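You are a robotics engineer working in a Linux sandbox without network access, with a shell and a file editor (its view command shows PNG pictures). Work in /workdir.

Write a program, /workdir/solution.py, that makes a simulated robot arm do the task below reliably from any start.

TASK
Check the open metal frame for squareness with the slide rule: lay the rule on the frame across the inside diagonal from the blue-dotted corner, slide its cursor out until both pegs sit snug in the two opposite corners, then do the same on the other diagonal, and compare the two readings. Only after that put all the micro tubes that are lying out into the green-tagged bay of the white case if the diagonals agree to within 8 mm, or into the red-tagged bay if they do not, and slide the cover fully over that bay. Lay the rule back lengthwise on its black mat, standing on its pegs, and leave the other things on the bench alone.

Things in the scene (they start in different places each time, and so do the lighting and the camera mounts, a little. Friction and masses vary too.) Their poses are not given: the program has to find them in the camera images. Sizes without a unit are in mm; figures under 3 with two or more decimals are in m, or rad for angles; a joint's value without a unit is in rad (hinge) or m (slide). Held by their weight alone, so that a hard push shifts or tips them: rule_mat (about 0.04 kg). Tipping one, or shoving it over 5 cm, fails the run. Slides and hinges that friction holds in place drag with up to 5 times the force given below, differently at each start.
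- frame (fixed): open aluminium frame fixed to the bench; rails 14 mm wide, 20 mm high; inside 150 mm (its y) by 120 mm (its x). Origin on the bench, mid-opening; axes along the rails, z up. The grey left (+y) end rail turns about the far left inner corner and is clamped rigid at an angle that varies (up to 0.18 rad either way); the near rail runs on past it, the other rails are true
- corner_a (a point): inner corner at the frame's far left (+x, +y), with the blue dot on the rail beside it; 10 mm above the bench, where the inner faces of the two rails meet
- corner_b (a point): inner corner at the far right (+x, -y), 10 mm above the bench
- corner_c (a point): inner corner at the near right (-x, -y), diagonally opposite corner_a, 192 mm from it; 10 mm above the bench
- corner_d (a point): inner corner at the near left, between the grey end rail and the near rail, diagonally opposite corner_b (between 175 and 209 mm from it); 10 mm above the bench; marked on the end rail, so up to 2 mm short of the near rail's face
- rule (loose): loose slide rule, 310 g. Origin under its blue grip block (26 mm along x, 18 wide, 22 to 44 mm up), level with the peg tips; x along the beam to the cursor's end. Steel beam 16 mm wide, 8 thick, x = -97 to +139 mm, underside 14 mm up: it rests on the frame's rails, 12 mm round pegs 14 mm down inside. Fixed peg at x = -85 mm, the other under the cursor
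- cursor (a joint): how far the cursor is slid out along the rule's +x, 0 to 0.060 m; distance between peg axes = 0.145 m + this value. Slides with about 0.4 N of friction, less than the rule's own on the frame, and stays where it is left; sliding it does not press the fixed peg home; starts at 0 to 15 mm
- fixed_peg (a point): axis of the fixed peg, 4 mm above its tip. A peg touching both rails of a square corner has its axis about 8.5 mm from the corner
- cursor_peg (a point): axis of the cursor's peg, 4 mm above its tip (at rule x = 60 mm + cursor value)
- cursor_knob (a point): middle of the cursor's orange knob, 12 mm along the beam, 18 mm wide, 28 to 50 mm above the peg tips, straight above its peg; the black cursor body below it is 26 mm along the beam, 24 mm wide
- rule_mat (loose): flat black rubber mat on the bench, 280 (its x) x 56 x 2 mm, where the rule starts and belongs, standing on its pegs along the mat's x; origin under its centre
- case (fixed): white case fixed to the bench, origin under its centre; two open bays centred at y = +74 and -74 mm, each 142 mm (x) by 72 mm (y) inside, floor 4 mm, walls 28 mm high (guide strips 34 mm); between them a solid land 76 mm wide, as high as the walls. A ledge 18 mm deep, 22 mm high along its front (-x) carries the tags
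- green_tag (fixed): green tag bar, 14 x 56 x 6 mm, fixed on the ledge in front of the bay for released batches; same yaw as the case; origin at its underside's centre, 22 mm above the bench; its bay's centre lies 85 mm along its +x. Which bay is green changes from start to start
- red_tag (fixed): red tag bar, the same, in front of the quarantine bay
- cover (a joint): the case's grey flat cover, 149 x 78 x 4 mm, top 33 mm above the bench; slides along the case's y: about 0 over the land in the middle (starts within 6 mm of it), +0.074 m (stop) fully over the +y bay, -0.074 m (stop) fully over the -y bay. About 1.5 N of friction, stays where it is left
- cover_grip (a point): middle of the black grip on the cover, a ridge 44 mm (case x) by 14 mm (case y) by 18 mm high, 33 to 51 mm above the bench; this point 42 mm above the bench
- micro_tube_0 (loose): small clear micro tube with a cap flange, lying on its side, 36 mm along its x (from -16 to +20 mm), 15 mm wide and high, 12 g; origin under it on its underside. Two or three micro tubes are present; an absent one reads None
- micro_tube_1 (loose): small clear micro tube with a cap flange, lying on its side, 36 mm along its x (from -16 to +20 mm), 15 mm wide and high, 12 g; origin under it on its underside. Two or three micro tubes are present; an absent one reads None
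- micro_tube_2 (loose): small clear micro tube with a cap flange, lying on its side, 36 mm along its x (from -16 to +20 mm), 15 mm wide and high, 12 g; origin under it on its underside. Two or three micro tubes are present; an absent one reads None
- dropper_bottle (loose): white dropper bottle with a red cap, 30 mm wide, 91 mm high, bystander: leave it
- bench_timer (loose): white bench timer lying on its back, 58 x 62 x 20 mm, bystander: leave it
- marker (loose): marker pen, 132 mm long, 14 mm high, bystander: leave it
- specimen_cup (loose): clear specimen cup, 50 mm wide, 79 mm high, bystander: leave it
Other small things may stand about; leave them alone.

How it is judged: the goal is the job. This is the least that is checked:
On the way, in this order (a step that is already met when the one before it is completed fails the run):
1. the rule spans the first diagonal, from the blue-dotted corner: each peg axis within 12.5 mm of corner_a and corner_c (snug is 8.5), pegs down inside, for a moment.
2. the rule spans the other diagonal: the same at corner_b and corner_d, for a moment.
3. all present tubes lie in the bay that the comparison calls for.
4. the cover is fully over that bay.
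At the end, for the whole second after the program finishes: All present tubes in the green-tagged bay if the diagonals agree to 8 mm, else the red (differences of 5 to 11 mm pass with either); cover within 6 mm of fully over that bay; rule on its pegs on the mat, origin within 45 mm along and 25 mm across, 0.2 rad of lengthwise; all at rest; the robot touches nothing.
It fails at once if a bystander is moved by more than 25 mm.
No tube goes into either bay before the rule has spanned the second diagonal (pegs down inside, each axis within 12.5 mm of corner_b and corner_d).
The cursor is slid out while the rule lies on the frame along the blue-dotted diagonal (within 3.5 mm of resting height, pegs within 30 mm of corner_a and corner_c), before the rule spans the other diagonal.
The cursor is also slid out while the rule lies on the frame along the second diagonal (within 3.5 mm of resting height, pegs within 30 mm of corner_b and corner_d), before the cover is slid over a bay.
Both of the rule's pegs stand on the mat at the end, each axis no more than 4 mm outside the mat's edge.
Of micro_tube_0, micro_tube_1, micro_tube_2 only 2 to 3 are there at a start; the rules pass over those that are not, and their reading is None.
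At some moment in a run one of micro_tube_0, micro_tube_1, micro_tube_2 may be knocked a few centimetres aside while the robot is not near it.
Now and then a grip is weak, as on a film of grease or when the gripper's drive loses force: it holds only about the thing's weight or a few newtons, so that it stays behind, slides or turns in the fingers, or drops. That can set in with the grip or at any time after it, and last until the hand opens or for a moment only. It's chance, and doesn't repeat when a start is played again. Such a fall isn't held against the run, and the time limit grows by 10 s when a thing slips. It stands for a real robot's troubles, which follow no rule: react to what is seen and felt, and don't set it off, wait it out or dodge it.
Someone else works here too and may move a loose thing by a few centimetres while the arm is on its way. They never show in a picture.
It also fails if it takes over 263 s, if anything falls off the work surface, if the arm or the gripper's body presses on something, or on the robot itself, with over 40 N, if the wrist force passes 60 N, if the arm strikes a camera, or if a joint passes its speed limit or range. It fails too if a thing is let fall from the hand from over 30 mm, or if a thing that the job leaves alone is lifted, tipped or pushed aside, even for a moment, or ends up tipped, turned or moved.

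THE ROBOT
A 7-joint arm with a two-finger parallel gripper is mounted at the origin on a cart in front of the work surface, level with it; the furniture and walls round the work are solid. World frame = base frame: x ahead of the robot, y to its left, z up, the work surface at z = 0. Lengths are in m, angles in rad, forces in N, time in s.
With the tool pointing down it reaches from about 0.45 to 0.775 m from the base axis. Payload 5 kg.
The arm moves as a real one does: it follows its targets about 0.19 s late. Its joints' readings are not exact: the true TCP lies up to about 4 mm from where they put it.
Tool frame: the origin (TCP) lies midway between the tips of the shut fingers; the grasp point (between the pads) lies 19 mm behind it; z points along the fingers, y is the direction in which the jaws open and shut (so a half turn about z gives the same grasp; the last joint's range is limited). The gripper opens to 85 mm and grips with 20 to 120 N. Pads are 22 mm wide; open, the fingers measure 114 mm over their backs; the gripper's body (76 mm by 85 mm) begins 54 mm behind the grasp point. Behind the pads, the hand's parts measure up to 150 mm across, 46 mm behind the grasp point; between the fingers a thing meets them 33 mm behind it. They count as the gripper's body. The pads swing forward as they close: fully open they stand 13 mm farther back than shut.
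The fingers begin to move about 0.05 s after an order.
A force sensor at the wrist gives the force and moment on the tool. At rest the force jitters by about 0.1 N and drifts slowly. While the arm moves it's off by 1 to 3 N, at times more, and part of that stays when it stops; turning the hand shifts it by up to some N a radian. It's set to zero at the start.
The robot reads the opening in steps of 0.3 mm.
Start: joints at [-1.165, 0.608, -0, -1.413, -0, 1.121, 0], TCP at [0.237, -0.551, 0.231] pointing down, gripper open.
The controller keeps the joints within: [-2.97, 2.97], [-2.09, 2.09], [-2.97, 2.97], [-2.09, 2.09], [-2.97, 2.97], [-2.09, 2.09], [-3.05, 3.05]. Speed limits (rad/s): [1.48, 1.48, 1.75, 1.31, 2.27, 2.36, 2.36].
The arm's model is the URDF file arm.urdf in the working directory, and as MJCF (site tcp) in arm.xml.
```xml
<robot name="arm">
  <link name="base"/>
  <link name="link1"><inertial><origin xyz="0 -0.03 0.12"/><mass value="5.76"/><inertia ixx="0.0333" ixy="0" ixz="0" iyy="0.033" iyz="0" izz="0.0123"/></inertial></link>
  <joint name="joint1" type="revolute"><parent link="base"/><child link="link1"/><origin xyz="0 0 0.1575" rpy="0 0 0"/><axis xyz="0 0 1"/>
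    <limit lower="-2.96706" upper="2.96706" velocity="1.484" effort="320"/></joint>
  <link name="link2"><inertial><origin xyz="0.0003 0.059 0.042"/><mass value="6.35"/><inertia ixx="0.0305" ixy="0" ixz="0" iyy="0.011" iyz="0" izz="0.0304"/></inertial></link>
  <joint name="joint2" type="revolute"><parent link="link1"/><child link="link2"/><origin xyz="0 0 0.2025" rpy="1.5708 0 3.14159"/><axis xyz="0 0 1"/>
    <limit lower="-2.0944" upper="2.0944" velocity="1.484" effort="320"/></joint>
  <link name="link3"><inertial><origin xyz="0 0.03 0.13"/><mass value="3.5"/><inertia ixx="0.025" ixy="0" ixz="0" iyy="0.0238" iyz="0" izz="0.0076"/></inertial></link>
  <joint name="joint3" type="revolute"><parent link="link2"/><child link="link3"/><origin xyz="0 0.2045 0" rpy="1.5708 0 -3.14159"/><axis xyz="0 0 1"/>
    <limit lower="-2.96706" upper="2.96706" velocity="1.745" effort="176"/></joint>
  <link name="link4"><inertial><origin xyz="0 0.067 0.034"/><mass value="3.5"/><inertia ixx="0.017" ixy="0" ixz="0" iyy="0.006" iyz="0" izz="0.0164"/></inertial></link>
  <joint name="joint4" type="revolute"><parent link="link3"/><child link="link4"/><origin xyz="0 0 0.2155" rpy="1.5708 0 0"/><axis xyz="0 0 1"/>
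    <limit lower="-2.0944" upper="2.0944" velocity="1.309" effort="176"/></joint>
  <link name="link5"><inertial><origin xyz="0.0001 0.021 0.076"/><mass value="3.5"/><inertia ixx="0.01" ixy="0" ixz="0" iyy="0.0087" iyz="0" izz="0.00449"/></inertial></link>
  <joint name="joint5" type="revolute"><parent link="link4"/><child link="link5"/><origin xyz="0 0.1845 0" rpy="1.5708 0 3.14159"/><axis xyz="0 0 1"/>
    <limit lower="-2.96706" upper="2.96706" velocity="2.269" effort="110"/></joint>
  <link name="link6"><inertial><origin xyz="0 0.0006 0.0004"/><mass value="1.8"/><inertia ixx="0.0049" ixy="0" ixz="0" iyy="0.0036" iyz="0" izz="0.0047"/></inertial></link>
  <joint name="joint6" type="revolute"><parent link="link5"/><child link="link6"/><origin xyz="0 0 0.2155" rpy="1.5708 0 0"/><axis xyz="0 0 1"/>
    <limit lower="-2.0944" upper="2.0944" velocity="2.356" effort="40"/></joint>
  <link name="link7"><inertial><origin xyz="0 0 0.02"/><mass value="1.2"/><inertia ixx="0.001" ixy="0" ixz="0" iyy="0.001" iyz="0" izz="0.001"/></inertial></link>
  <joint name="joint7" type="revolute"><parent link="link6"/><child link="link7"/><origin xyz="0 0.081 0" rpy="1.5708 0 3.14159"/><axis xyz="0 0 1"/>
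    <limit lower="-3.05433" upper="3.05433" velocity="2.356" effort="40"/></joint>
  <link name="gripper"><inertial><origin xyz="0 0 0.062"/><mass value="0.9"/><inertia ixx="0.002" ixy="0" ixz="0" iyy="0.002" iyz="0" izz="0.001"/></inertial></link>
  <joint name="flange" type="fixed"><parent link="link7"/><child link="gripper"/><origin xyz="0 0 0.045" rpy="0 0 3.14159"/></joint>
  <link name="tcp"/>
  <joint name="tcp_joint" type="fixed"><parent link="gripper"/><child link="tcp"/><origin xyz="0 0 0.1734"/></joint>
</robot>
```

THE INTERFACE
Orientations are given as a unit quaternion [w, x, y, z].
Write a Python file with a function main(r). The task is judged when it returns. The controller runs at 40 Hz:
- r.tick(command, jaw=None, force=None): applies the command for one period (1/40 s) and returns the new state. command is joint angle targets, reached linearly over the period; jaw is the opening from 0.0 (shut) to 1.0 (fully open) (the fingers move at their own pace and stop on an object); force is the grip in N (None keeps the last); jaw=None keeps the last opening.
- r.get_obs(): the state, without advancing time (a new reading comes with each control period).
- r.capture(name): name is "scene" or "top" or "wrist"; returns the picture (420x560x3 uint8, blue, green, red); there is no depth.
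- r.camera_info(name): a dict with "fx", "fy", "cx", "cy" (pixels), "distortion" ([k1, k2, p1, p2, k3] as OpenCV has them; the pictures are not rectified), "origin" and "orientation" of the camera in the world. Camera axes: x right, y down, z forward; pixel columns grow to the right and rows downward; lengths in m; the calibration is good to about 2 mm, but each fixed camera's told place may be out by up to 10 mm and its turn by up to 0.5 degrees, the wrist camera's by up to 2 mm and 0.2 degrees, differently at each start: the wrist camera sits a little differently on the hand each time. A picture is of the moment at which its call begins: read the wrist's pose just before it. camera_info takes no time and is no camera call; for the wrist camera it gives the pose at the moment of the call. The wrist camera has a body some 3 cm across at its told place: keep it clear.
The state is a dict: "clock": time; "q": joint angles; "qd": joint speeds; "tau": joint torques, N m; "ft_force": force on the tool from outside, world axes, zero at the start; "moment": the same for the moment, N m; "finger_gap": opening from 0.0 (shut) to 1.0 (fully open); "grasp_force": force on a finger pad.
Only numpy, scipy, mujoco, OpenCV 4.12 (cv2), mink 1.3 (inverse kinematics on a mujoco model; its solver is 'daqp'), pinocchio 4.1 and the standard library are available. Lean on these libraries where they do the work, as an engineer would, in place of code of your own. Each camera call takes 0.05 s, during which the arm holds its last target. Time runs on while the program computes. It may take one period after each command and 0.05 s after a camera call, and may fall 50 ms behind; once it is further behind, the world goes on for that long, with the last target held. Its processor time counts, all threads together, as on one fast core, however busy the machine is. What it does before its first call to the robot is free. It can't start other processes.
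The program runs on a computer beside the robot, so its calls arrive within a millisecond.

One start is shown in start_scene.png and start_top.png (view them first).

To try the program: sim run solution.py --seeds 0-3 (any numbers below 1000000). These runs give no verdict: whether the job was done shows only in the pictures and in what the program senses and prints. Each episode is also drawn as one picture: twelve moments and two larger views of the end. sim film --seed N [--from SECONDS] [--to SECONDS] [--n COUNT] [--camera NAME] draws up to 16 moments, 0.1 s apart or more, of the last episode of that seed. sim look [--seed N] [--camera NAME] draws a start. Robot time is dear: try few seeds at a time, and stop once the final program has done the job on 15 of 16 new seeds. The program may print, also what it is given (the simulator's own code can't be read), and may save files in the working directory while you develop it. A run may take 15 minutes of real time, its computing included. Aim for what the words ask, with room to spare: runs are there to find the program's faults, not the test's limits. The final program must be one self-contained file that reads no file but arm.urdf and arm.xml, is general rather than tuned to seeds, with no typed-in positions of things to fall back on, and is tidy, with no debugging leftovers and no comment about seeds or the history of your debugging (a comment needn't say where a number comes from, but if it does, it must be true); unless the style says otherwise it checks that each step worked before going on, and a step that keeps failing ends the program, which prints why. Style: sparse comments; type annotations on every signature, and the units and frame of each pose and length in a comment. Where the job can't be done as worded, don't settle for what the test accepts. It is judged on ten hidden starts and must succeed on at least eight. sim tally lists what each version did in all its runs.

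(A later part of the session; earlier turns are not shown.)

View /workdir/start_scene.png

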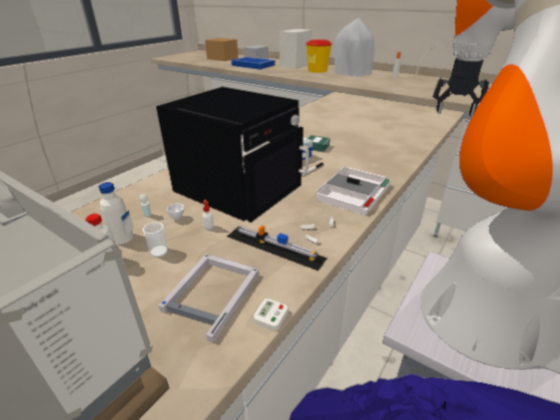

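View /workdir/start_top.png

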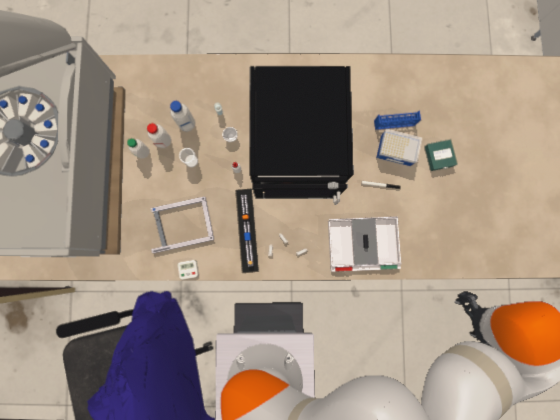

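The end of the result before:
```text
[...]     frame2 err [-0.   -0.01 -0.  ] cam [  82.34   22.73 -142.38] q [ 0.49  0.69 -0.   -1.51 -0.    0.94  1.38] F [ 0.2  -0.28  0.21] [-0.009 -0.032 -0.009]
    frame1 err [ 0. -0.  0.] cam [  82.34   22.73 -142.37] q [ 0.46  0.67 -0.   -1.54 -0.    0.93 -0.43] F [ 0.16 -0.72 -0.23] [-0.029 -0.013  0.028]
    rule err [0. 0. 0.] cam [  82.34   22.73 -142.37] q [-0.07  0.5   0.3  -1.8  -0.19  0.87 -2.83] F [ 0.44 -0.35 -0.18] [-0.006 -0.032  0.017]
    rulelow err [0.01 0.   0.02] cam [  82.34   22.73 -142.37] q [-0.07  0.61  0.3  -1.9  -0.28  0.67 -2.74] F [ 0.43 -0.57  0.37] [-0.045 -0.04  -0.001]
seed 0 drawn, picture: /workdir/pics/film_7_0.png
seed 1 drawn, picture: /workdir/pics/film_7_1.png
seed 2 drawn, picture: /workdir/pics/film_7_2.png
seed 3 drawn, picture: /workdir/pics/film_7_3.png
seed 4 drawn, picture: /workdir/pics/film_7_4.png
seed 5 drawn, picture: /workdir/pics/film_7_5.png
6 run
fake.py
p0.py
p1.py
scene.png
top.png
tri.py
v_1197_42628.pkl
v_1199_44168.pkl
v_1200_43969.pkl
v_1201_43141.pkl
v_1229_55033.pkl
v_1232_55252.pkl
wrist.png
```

```bash
cd /workdir; python -c "
import cv2,numpy as np,pickle,glob
fs=sorted(glob.glob('dev/v_*.pkl'))
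D=[pickle.load(open(f,'rb')) for f in fs]
im=[d[1] for d in D[0][2:]]
cv2.imwrite('pics/m.png',np.vstack([np.hstack(im[i*3:i*3+3]) for i in range(2)]))
for k,n in [(2,'case'),(3,'tubes'),(5,'frame'),(6,'rule')]:
  im=[d[k][1] for d in D]
  cv2.imwrite(f'pics/m_{n}.png',np.vstack([np.hstack(im[i*3:i*3+3]) for i in range(2)]))
"
```

View /workdir/pics/m.png

View /workdir/pics/m_frame.png

View /workdir/pics/m_tubes.png

View /workdir/pics/film_7_0.png

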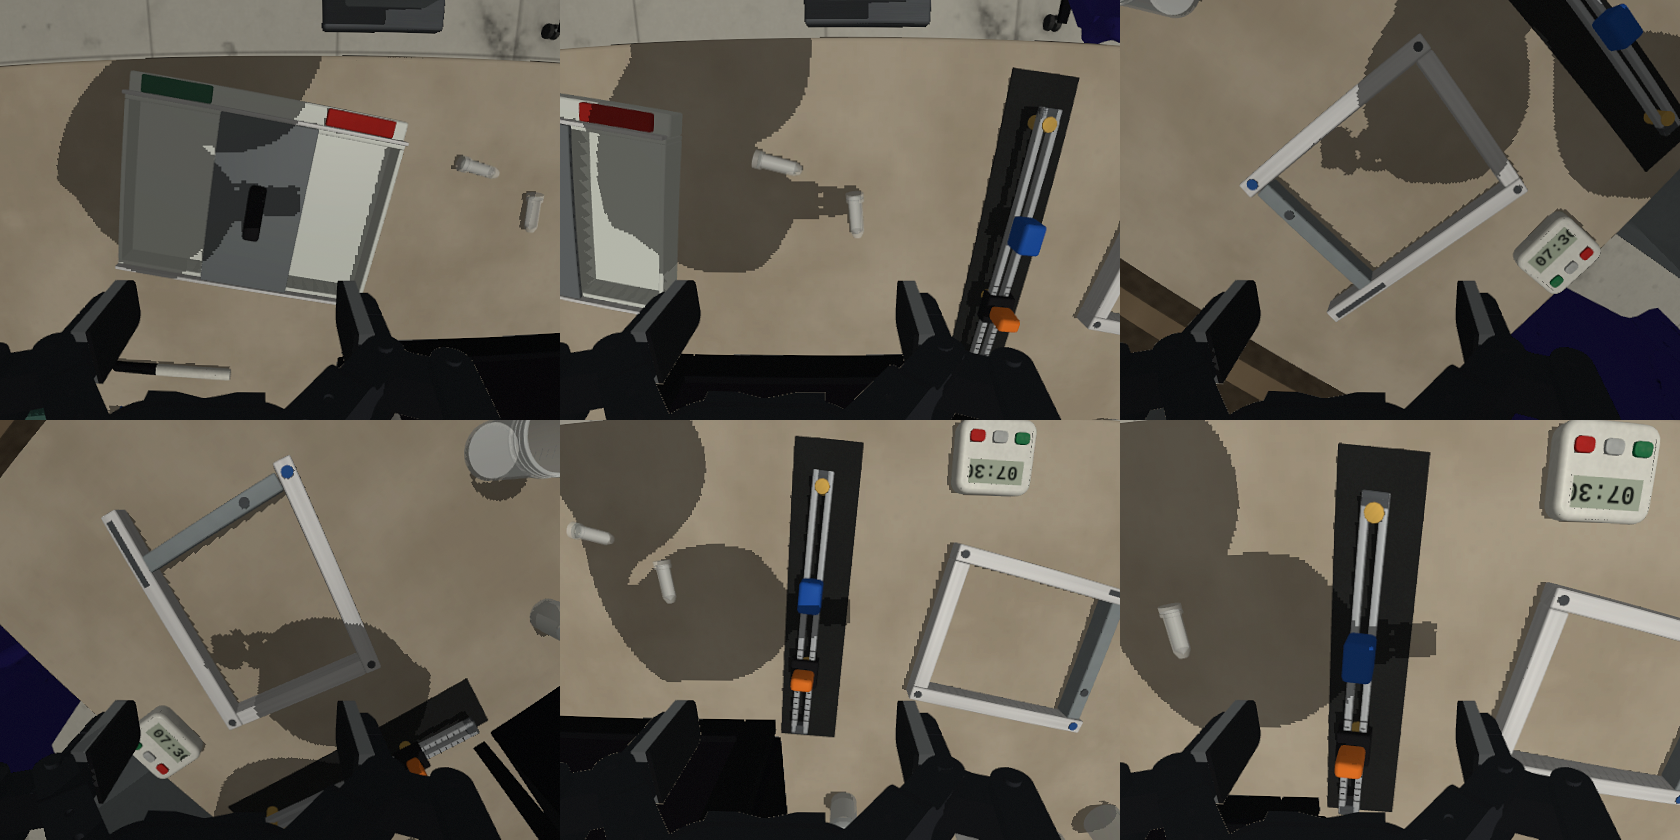

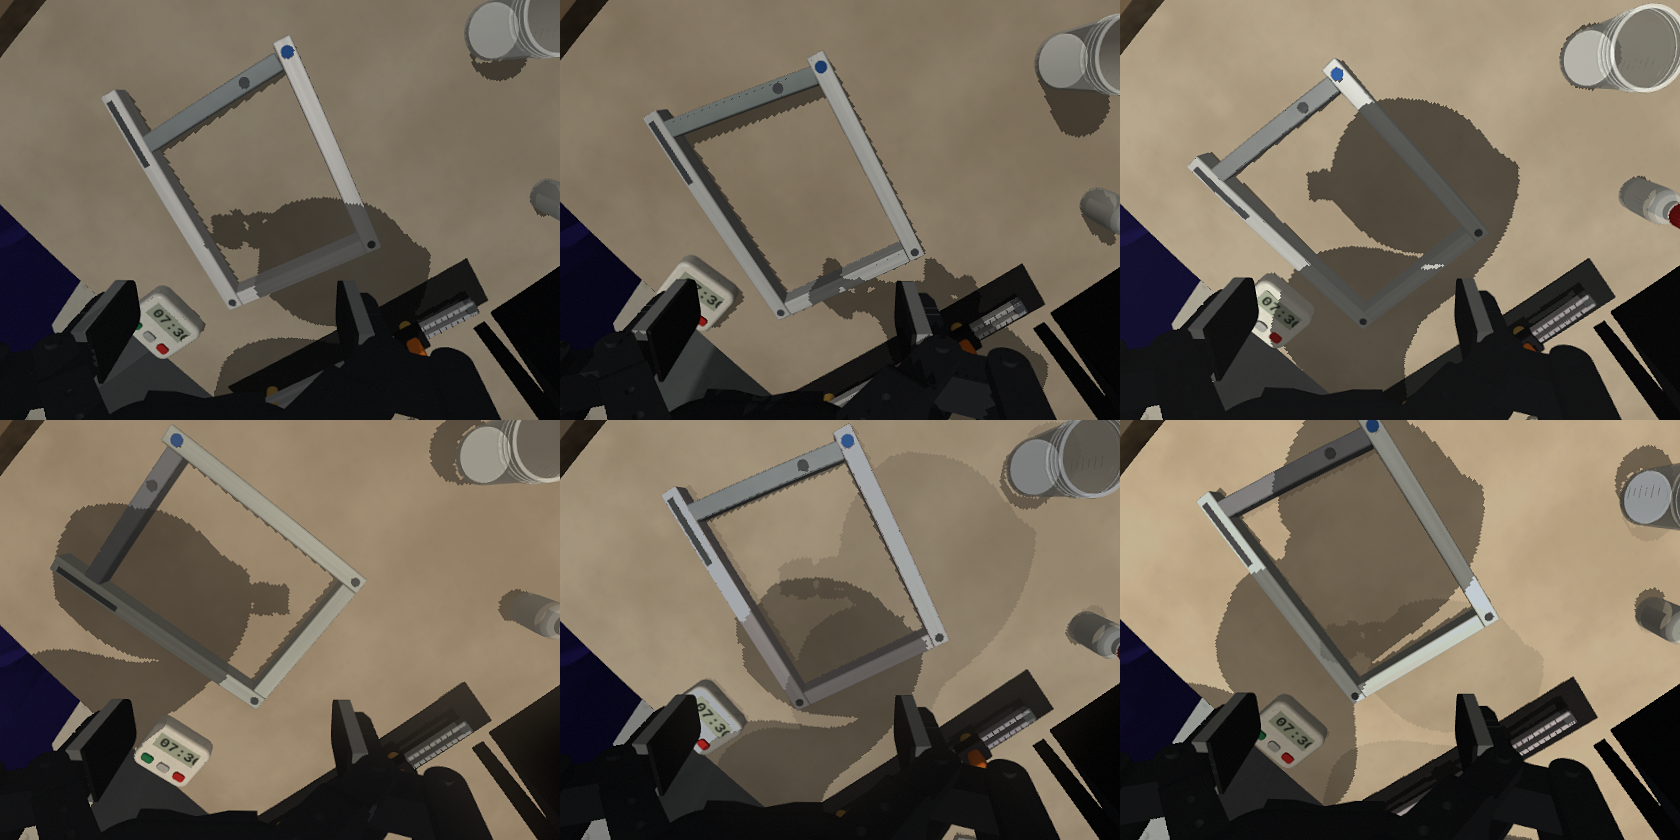

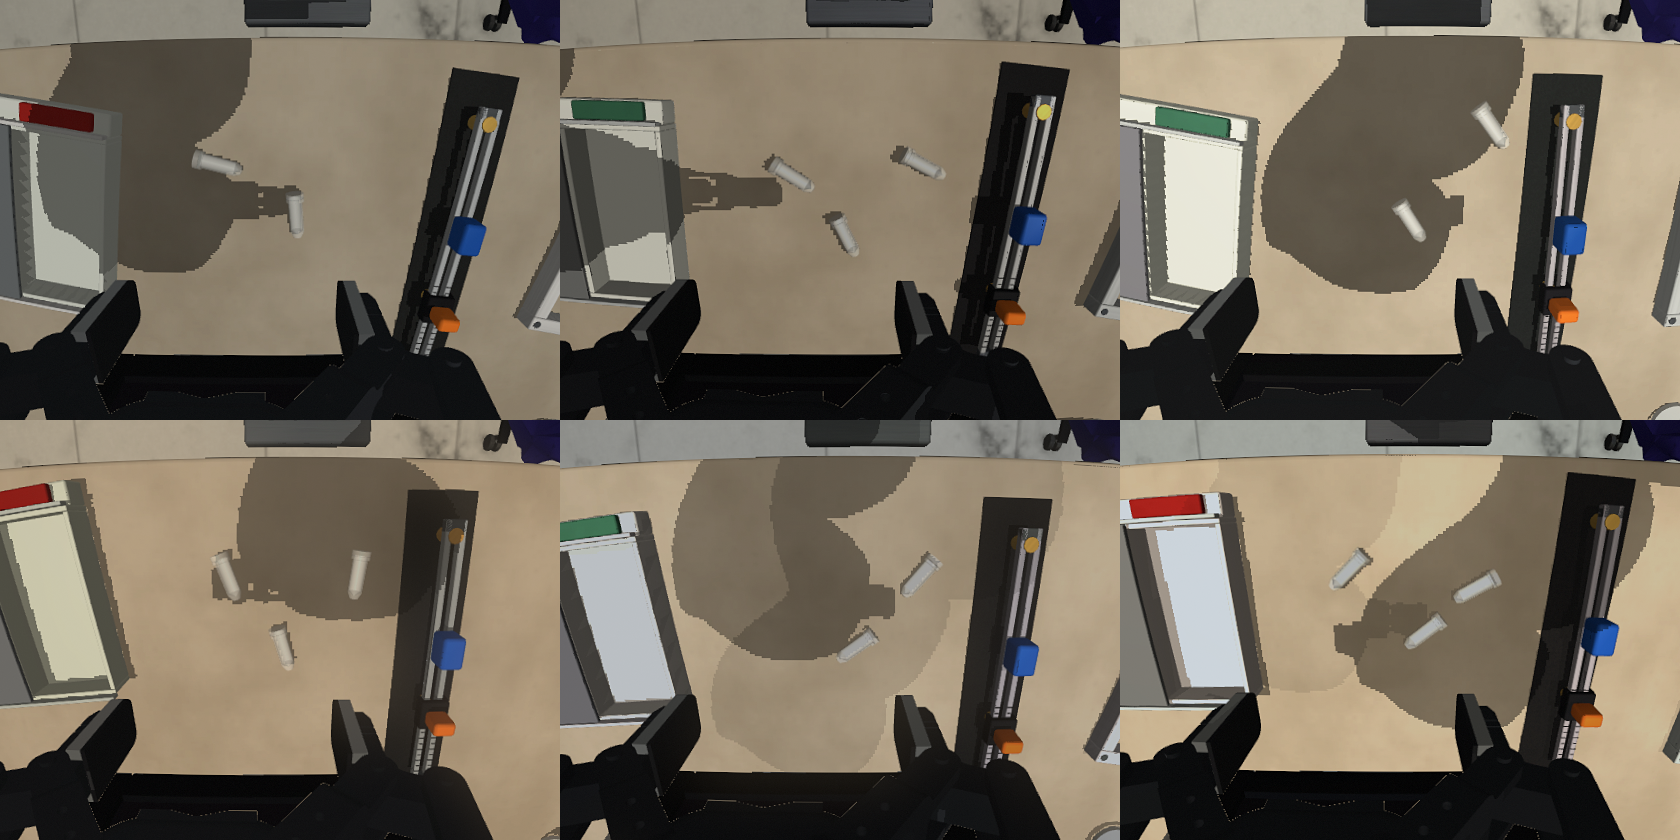

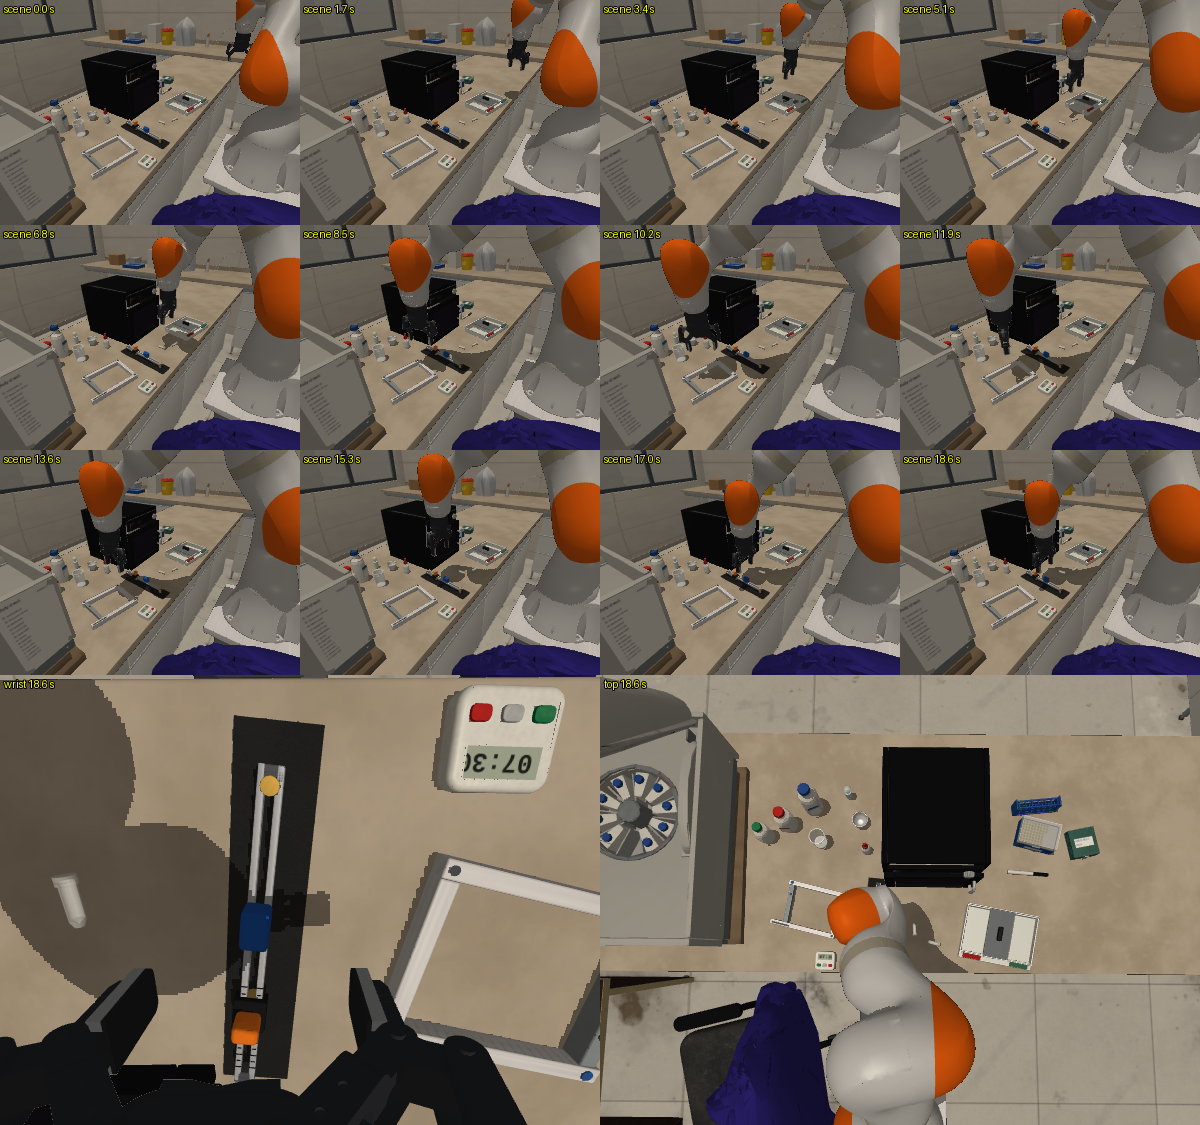

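```bash
cd /workdir; python -c "
import cv2,numpy as np,pickle,glob
fs=sorted(glob.glob('dev/v_*.pkl'))
D=[pickle.load(open(f,'rb')) for f in fs]
def ch(i):
  f=i.astype(float)+2; c=np.log(f[...,0]/f[...,2]); return np.clip(180+c*300,0,255).astype('uint8')
rows=[]
for k in (3,5,2,0):
  rows.append(np.hstack([ch(d[k][1]) for d in (D[0],D[3],D[4])]))
cv2.imwrite('pics/m.png',np.vstack(rows))
a=[cv2.resize(d[7][1][40:420,150:330],None,fx=2,fy=2,interpolation=cv2.INTER_NEAREST) for d in D]
cv2.imwrite('pics/m2.png',np.clip(np.hstack(a)*1.5,0,255).astype('uint8'))
"
```

View /workdir/pics/m.png

View /workdir/pics/m2.png

View /workdir/pics/m_case.png

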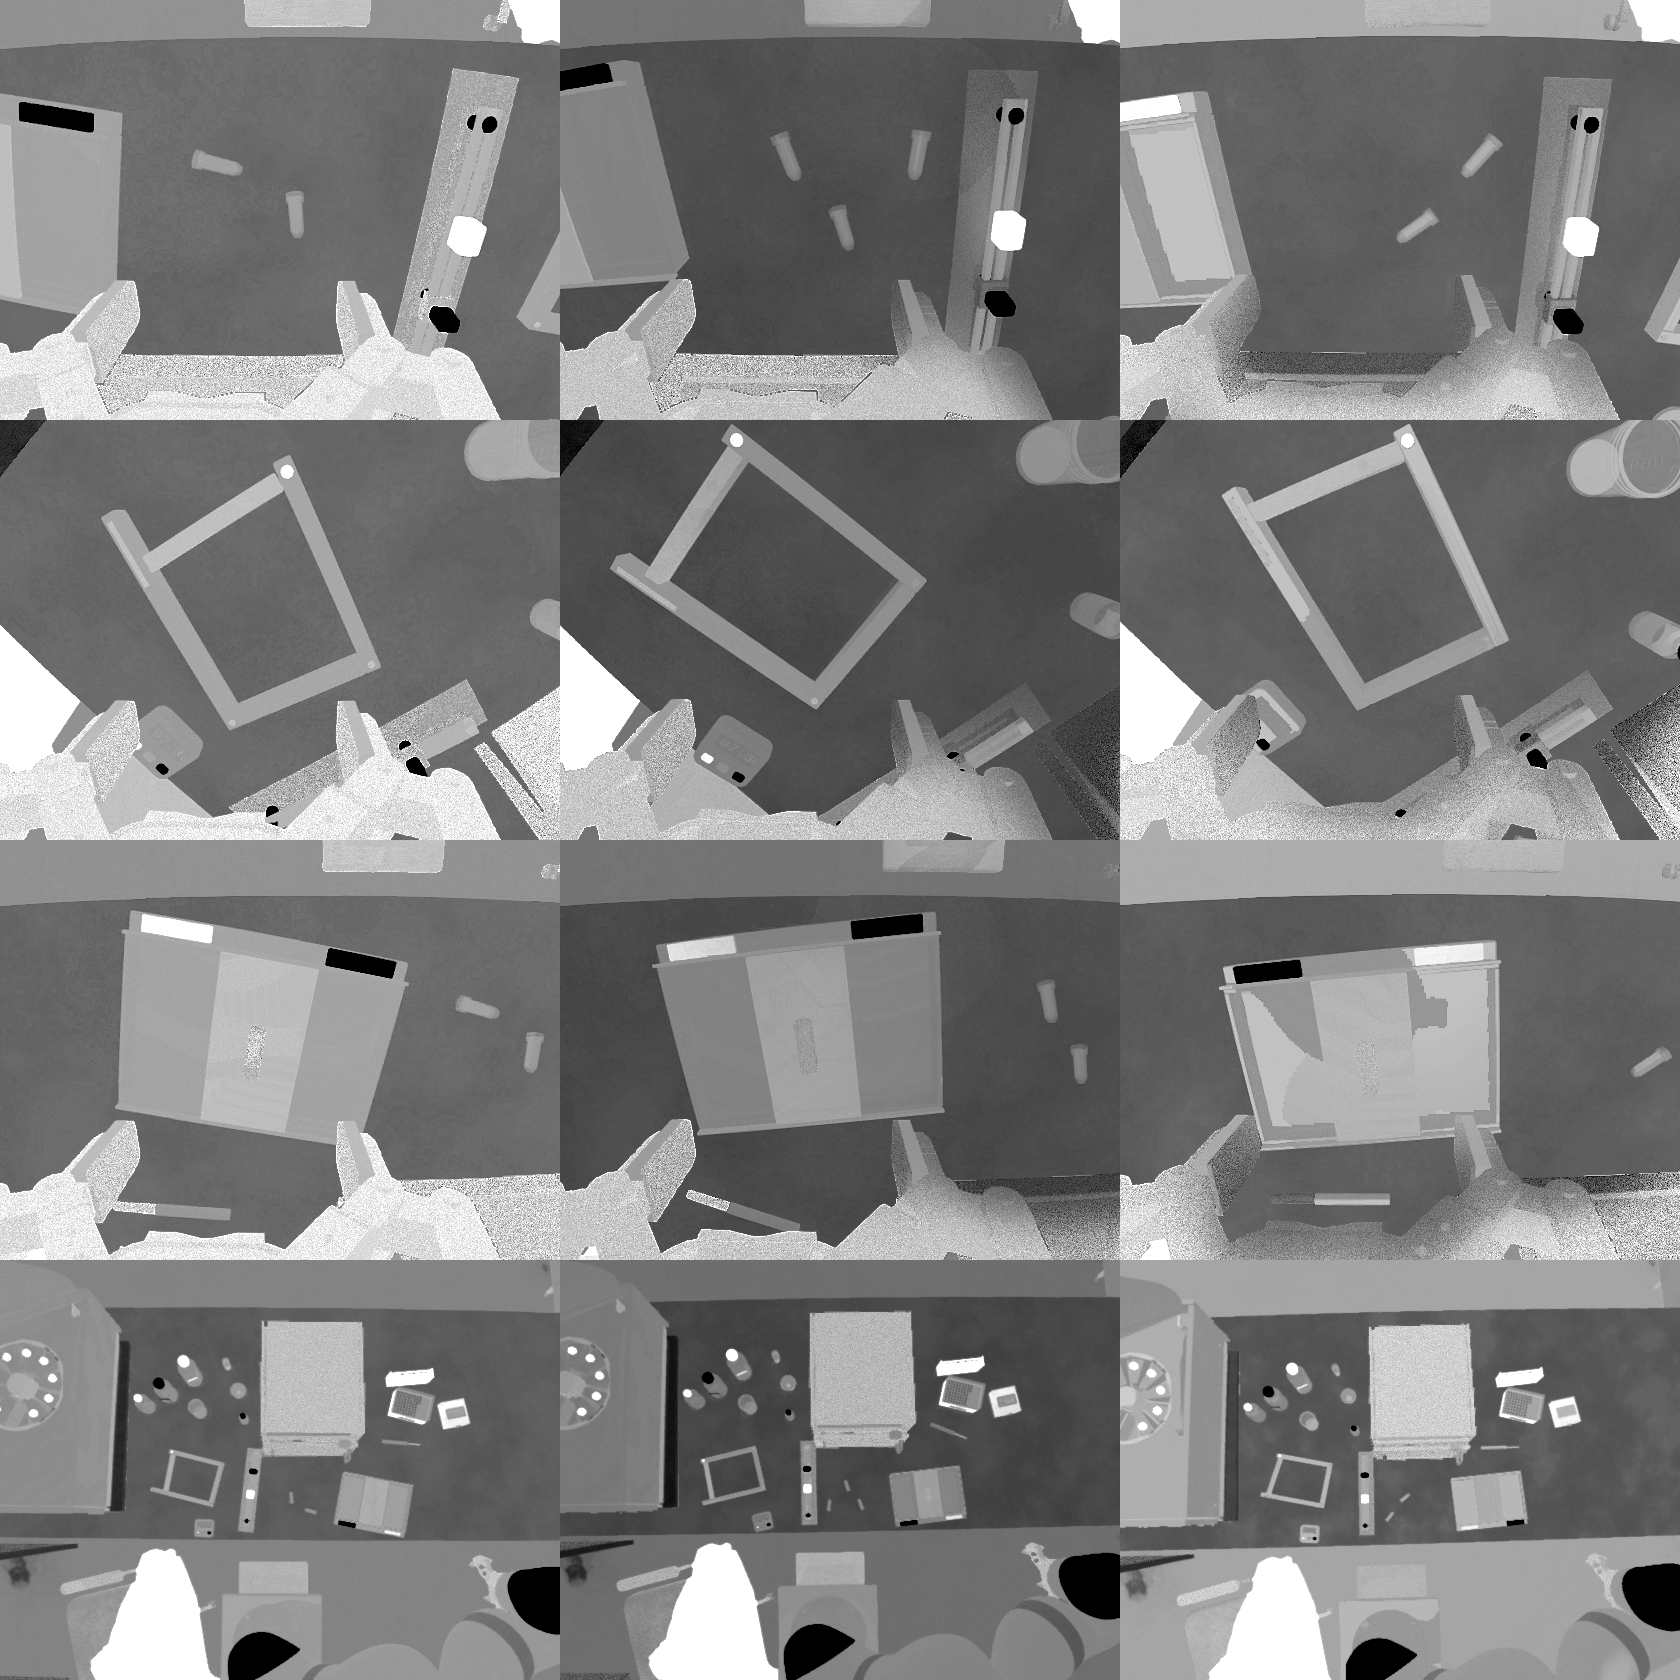

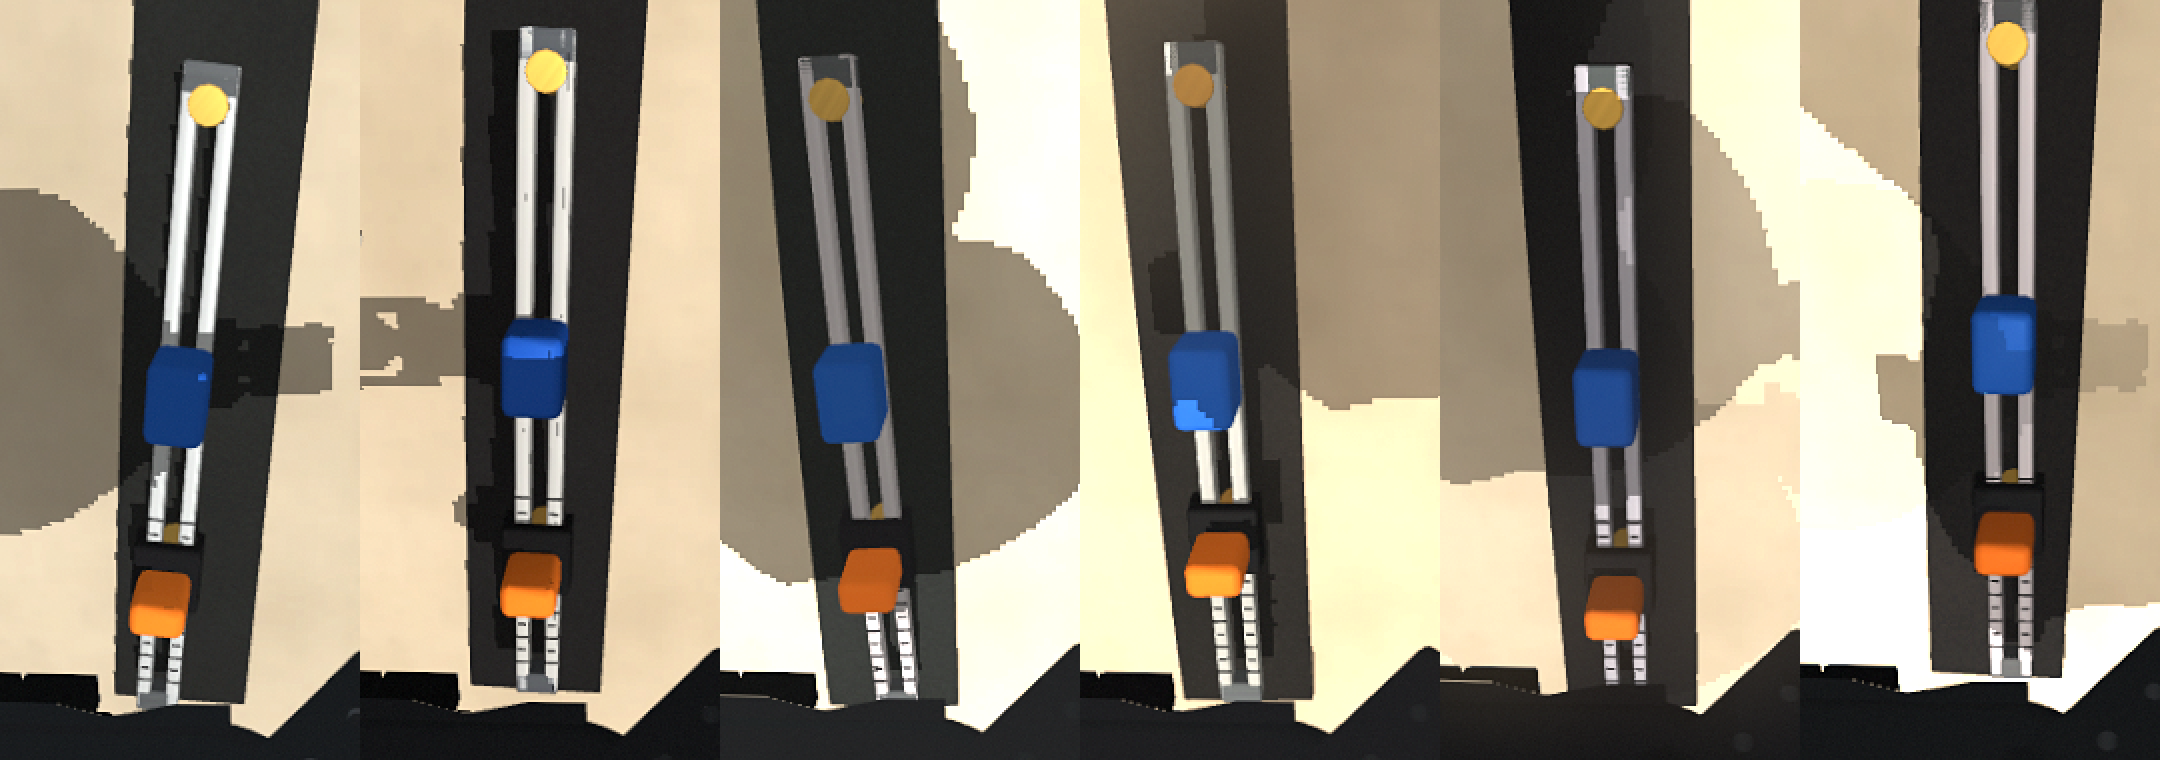

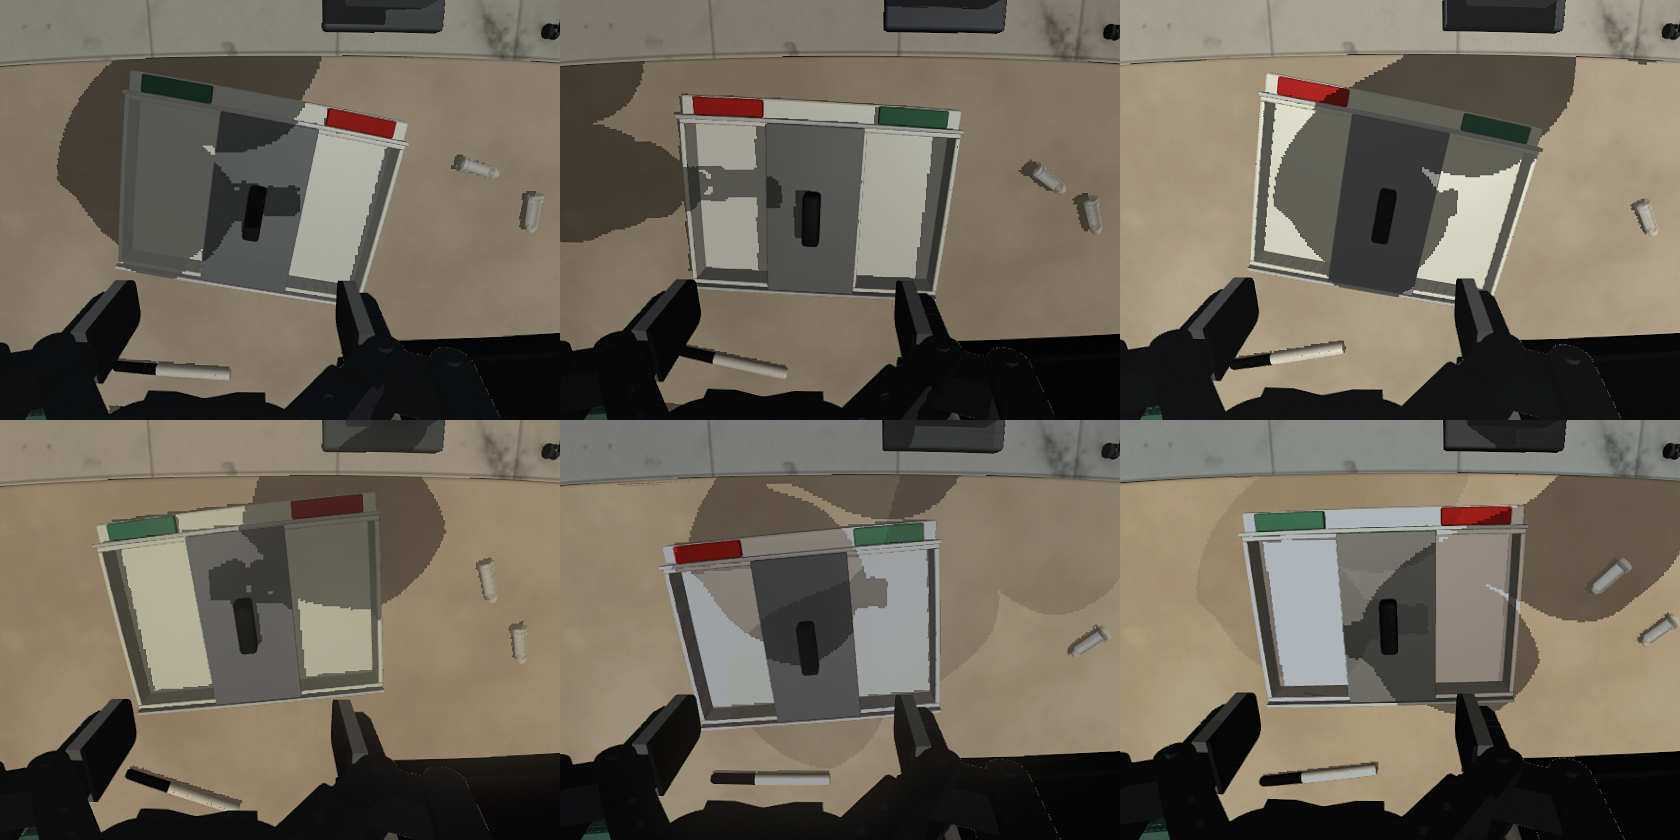

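```bash
cd /workdir; cat > dev/col.py <<'E'
import cv2,numpy as np,pickle,glob
D=[pickle.load(open(f,'rb')) for f in sorted(glob.glob('dev/v_*.pkl'))]
for d in D:
  print()
  for k in (0,2,6):
    im=d[k][1]; f=np.log(im.astype(np.float32)+6); b=f[...,0]-f[...,2]; g=f[...,1]-f[...,2]
    reg=(slice(60,280),slice(120,560))
    b0,g0=np.percentile(b[reg],25),np.percentile(g[reg],25)
    print(d[k][0],'bench',np.percentile(b[reg],[3,10,25,40,50]).round(2),g0.round(2))
    m=(np.hypot(b-b0-.2,g-g0-.1)>.45)&(im.max(2)>30); m[290 if k==0 else 420:]=0; m[:190 if k==0 else 0]=0
    n,l,st,c=cv2.connectedComponentsWithStats(m.astype('uint8'))
    print('   ',[(int(c[i][0]),int(c[i][1]),int(st[i,4]),round(float(np.median(b[l==i])-b0),2),round(float(np.median(g[l==i])-g0),2),int(np.median(im.max(2)[l==i]))) for i in range(1,n) if st[i,4]>(8 if k==0 else 40)])
E
python dev/col.py
```

```text

top bench [-0.31 -0.3  -0.29 -0.29 -0.28] -0.12
    [(252, 211, 38, -1.13, -0.45, 162), (249, 233, 62, 1.43, 0.7, 167), (246, 260, 10, -0.48, -0.07, 225), (346, 263, 78, -0.83, -0.89, 180), (392, 272, 34, 0.5, 0.6, 114)]
case bench [-0.26 -0.25 -0.24 -0.23 -0.07] -0.08
    [(176, 88, 1224, 0.52, 0.63, 39), (360, 122, 1233, -1.34, -1.35, 128), (36, 414, 164, 0.54, 0.5, 49)]
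rule bench [-0.26 -0.25 -0.24 -0.23 -0.23] -0.09
    [(417, 14, 181, -1.25, -1.31, 155), (462, 18, 158, 0.73, 1.03, 101), (261, 66, 197, -0.68, -0.14, 186), (249, 176, 844, 1.7, 0.88, 124), (241, 260, 485, -1.45, -0.57, 133), (512, 306, 48, 1.39, 0.72, 120)]

top bench [-0.33 -0.32 -0.31 -0.31 -0.3 ] -0.13
    [(247, 208, 35, -0.95, -0.41, 149), (247, 231, 56, 1.28, 0.58, 162), (246, 258, 9, -0.48, -0.05, 225), (345, 256, 33, 0.51, 0.62, 113), (389, 258, 79, -0.94, -0.99, 192), (157, 288, 15, 0.84, 0.01, 64), (171, 288, 13, 0.88, 0.0, 54), (543, 288, 33, -0.58, -0.41, 113)]
case bench [-0.3  -0.29 -0.28 -0.27 -0.26] -0.1
    [(167, 106, 1259, -1.43, -1.43, 123), (352, 117, 1166, 0.55, 0.68, 75), (36, 416, 131, 0.53, 0.49, 66)]
rule bench [-0.29 -0.29 -0.28 -0.27 -0.27] -0.1
    [(505, 21, 148, 0.72, 1.03, 101), (462, 26, 166, -1.29, -1.36, 158), (254, 53, 206, -0.73, -0.17, 199), (249, 164, 870, 1.69, 0.84, 142), (246, 252, 485, -1.48, -0.58, 130), (521, 288, 47, 1.42, 0.72, 112)]

top bench [-0.29 -0.28 -0.27 -0.27 -0.26] -0.12
    [(251, 209, 35, -1.0, -0.42, 144), (251, 229, 55, 1.18, 0.56, 171), (340, 254, 41, 0.52, 0.61, 136), (254, 255, 9, -0.5, -0.09, 225), (385, 263, 76, -0.84, -0.91, 195), (163, 287, 98, 0.9, -0.02, 72)]
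case bench [-0.29 -0.28 -0.26 -0.25 -0.22] -0.09
    [(192, 91, 1326, -1.3, -1.32, 169), (375, 128, 1113, 0.5, 0.59, 49), (32, 413, 196, 0.53, 0.49, 57)]
rule bench [-0.28 -0.28 -0.27 -0.26 -0.25] -0.09
    [(432, 19, 177, -1.25, -1.3, 193), (476, 17, 153, 0.71, 1.02, 126), (225, 63, 196, -0.63, -0.14, 92), (232, 174, 888, 1.56, 0.79, 77), (238, 250, 488, -1.38, -0.58, 112), (541, 260, 59, 1.36, 0.7, 146)]

top bench [-0.37 -0.37 -0.36 -0.35 -0.35] -0.14
    [(246, 208, 42, -1.19, -0.45, 152), (246, 228, 59, 1.52, 0.77, 168), (247, 254, 9, -0.49, -0.15, 198), (393, 256, 41, 0.51, 0.61, 126), (348, 262, 77, -0.84, -0.9, 162), (208, 264, 9, -0.28, -0.37, 193), (156, 286, 151, 0.97, -0.03, 72)]
case bench [-0.35 -0.34 -0.33 -0.32 -0.18] -0.13
    [(326, 86, 1312, -0.53, -0.58, 72), (140, 108, 1098, 0.45, 0.56, 98), (29, 414, 162, 0.54, 0.49, 48)]
rule bench [-0.35 -0.34 -0.33 -0.33 -0.32] -0.13
    [(436, 12, 145, 0.4, 0.6, 119), (391, 22, 174, -0.83, -0.89, 178), (227, 58, 200, -0.65, -0.19, 193), (230, 169, 867, 1.21, 0.5, 93), (233, 243, 491, -1.27, -0.53, 151)]

top bench [-0.32 -0.31 -0.31 -0.3  -0.29] -0.12
    [(244, 214, 37, -1.09, -0.33, 149), (244, 238, 62, 1.46, 0.74, 180), (394, 262, 79, -0.85, -0.92, 213), (349, 267, 48, 0.51, 0.61, 144)]
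case bench [-0.3  -0.29 -0.28 -0.27 -0.26] -0.1
    [(328, 113, 1145, 0.47, 0.57, 90), (147, 131, 1183, -1.39, -1.39, 101), (36, 415, 221, 0.53, 0.5, 76)]
rule bench [-0.29 -0.28 -0.28 -0.27 -0.27] -0.1
    [(452, 20, 170, -1.0, -1.07, 184), (495, 25, 147, 0.54, 0.8, 120), (245, 67, 189, -0.7, -0.12, 186), (245, 177, 822, 1.44, 0.68, 89), (247, 262, 463, -1.05, -0.49, 119), (522, 314, 48, 1.31, 0.69, 141)]

top bench [-0.37 -0.36 -0.35 -0.35 -0.34] -0.15
    [(243, 216, 33, -1.05, -0.27, 147), (243, 236, 63, 1.44, 0.71, 171), (343, 265, 75, -0.88, -0.97, 201), (388, 262, 47, 0.53, 0.62, 147)]
case bench [-0.35 -0.33 -0.32 -0.3  -0.15] -0.11
    [(355, 95, 1277, -1.36, -1.38, 141), (168, 100, 1207, 0.56, 0.68, 106), (38, 402, 58, 0.62, 0.59, 34), (35, 414, 288, 0.53, 0.49, 83)]
rule bench [-0.34 -0.33 -0.32 -0.31 -0.31] -0.12
    [(420, 25, 169, -1.27, -1.32, 210), (465, 26, 153, 0.72, 1.03, 134), (262, 43, 215, -0.71, -0.14, 160), (260, 155, 840, 1.61, 0.81, 116), (259, 235, 467, -1.38, -0.59, 117), (546, 301, 47, 1.46, 0.76, 158)]
```

```bash
cd /workdir; cat > dev/vis.py <<'E'
from __future__ import annotations
import itertools
from dataclasses import dataclass
import cv2, numpy as np
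from scipy.optimize import least_squares
from scipy.spatial.transform import Rotation
Array = np.ndarray
def heading(a): return np.array([np.cos(a), np.sin(a)])
def place(points, x, y, z, yaw):
    c, s = np.cos(yaw), np.sin(yaw)
    return points @ np.array([[c, s, 0], [-s, c, 0], [0, 0, 1]]) + (x, y, z)
def box(size, centre): return np.array(list(itertools.product((-.5,.5), repeat=3))) * size + centre
FAN = heading(np.arange(16) * np.pi / 8)
class Picture:
    def __init__(self, image, info):
        self.image = image
        self.focal=info['fx']
        self.matrix = np.array([[info["fx"], 0, info["cx"]], [0, info["fy"], info["cy"]], [0, 0, 1]])
        self.distortion = np.asarray(info["distortion"], float)
        self.origin = np.asarray(info["origin"], float)
        self.axes = Rotation.from_quat(info["orientation"], scalar_first=True).as_matrix()
        log = np.log(image.astype(np.float32) + 6)
        b, g = log[..., 0] - log[..., 2], log[..., 1] - log[..., 2]
        self.value = image.max(axis=2)
        lit = self.value[::4, ::4] > 40
        b = b - np.percentile(b[::4, ::4][lit], 20); g = g - np.percentile(g[::4, ::4][lit], 20)
        self.greyness=cv2.GaussianBlur(b,(3,3),0)
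        b=b-.27; g=g-.1
        lit=self.value>28
        self.blue=lit&(b>.45)&(b-g>.2)
        self.green=lit&(g>.25)&(g-b>.1)
        self.red=lit&(g<-.35)&(g<.68*b)
        self.warm=lit&(b<-.58)&(g>.62*b)
    def flat(self,px): return cv2.undistortPoints(np.asarray(px,float).reshape(-1,1,2),self.matrix,self.distortion).reshape(-1,2)
    def rays(self,px):
        f=self.flat(px); return np.c_[f,np.ones(len(f))]@self.axes.T
    def on_plane(self,px,z):
        r=self.rays(px); return (self.origin+r*(z-self.origin[2])/r[:,2:])[:,:2]
    def blobs(self,mask,z,lo,hi):
        out=[]
        for c in cv2.findContours(mask.astype(np.uint8),cv2.RETR_EXTERNAL,cv2.CHAIN_APPROX_NONE)[0]:
            if len(c)<6: continue
            xy=self.on_plane(c,z).astype(np.float32); m=cv2.moments(xy*1000)
            if lo<m['m00']<hi: out.append((np.array([m['m10'],m['m01']])/m['m00']/1000,m['m00'],(self.flat(c)@FAN).max(0)+.4/self.focal))
        return out
    def support(self,v,r=0):
        p=(v-self.origin)@self.axes; f=p[:,:2]/p[:,2:]; s=f@FAN
        return (s+r/p[:,2:]*np.sqrt(1+s*s)).max(0)
if __name__=='__main__':
    import pickle,glob
    np.set_printoptions(suppress=True,linewidth=200)
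    D=[pickle.load(open(f,'rb')) for f in sorted(glob.glob('dev/v_*.pkl'))]
    a=np.arange(24)*np.pi/12
    for d in D:
        obs=[]
        for k in (3,6,7):
            P=Picture(d[k][1],d[k][2])
            b=max(P.blobs(P.blue,.035,300,1500),key=lambda b:b[1])
            w=[x for x in P.blobs(P.warm,.03,50,900) if np.linalg.norm(x[0]-b[0])<.13]
            kn=max(w,key=lambda b:b[1]); cap=min(w,key=lambda x:np.linalg.norm(x[0]-(b[0]-[.085,0])))
            obs.append((P,b,kn,cap))
        def res(p,obs,sh=None):
            x,y,z,yaw,c=p[:5]; r,cz,cr=p[5:] if sh is None else sh
            o=[]
            for P,b,kn,cap in obs:
                o+=[P.support(place(box(np.array([.026,.018,.022])-2*r,(0,0,.033)),x,y,z,yaw),r)-b[2],
                    P.support(place(box(np.array([.012,.018,.022])-2*r,(.06+c,0,.039)),x,y,z,yaw),r)-kn[2],
                    P.support(place(np.c_[cr*np.cos(a)-.085,cr*np.sin(a),a*0+cz],x,y,z,yaw))-cap[2]]
            return np.concatenate(o)*350
        s=least_squares(res,[*b[0],.002,0,.005,.002,.023,.005],args=(obs,),loss='soft_l1',f_scale=.5,x_scale=.001)
        print((s.x*1000).round(2),np.sqrt(np.mean(s.fun**2)).round(2))
        for ob in obs:
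            t=least_squares(res,s.x[:5],args=([ob],[.0025,.023,.0055]),loss='soft_l1',f_scale=.5,x_scale=.001)
            print('    ',(t.x*1000).round(2),np.sqrt(np.mean(t.fun**2)).round(2))
E
python dev/vis.py
```

```text
[ 472.21   74.77    2.63 -120.06   12.86    2.88   20.21    6.04] 76.19
     [ 309.5   128.2   -33.83 2846.83 -146.09] 8.33
     [ 472.63   74.62    1.7  -121.12   13.29] 0.67
     [ 472.22   74.76    2.13 -120.66   13.66] 0.69
[463.63  74.13   1.67 -56.78  14.82   3.02  21.46   6.09] 0.58
     [464.34  74.66   0.28 -50.24  15.86] 0.68
     [463.55  74.35   1.68 -57.    14.74] 0.85
     [463.46  74.03   0.93 -57.02  15.24] 0.81
[470.9   60.55   2.74  45.38   4.36   2.83  20.93   5.99] 75.52
     [ 315.55  106.2    -3.92 2553.39 -148.15] 8.01
     [471.14  60.46   2.09  41.79   4.82] 0.76
     [470.94  60.5    2.22  42.78   5.03] 0.73
[467.09  59.04   2.64  11.25   1.86   2.93  20.5    5.9 ] 74.66
     [ 312.89  113.49  -14.86 2538.37 -148.4 ] 7.83
     [467.49  58.97   1.62   7.64   2.28] 0.81
     [467.22  58.97   1.89   7.22   2.63] 0.69
[473.63  70.89   0.34  -8.39  15.03   3.19  21.29   5.93] 0.39
     [473.97  71.13  -0.86  -2.43  15.69] 0.74
     [473.88  70.87  -0.81  -9.39  15.37] 0.64
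     [473.59  70.9   -0.39  -9.63  15.61] 0.64
[456.41  83.11   0.8  -23.14   6.07   3.13  21.11   6.17] 0.63
     [456.86  83.37  -0.18 -15.02   6.8 ] 0.7
     [456.27  83.29   1.04 -23.83   5.74] 1.14
     [456.23  83.06   0.06 -23.92   6.57] 0.94
```

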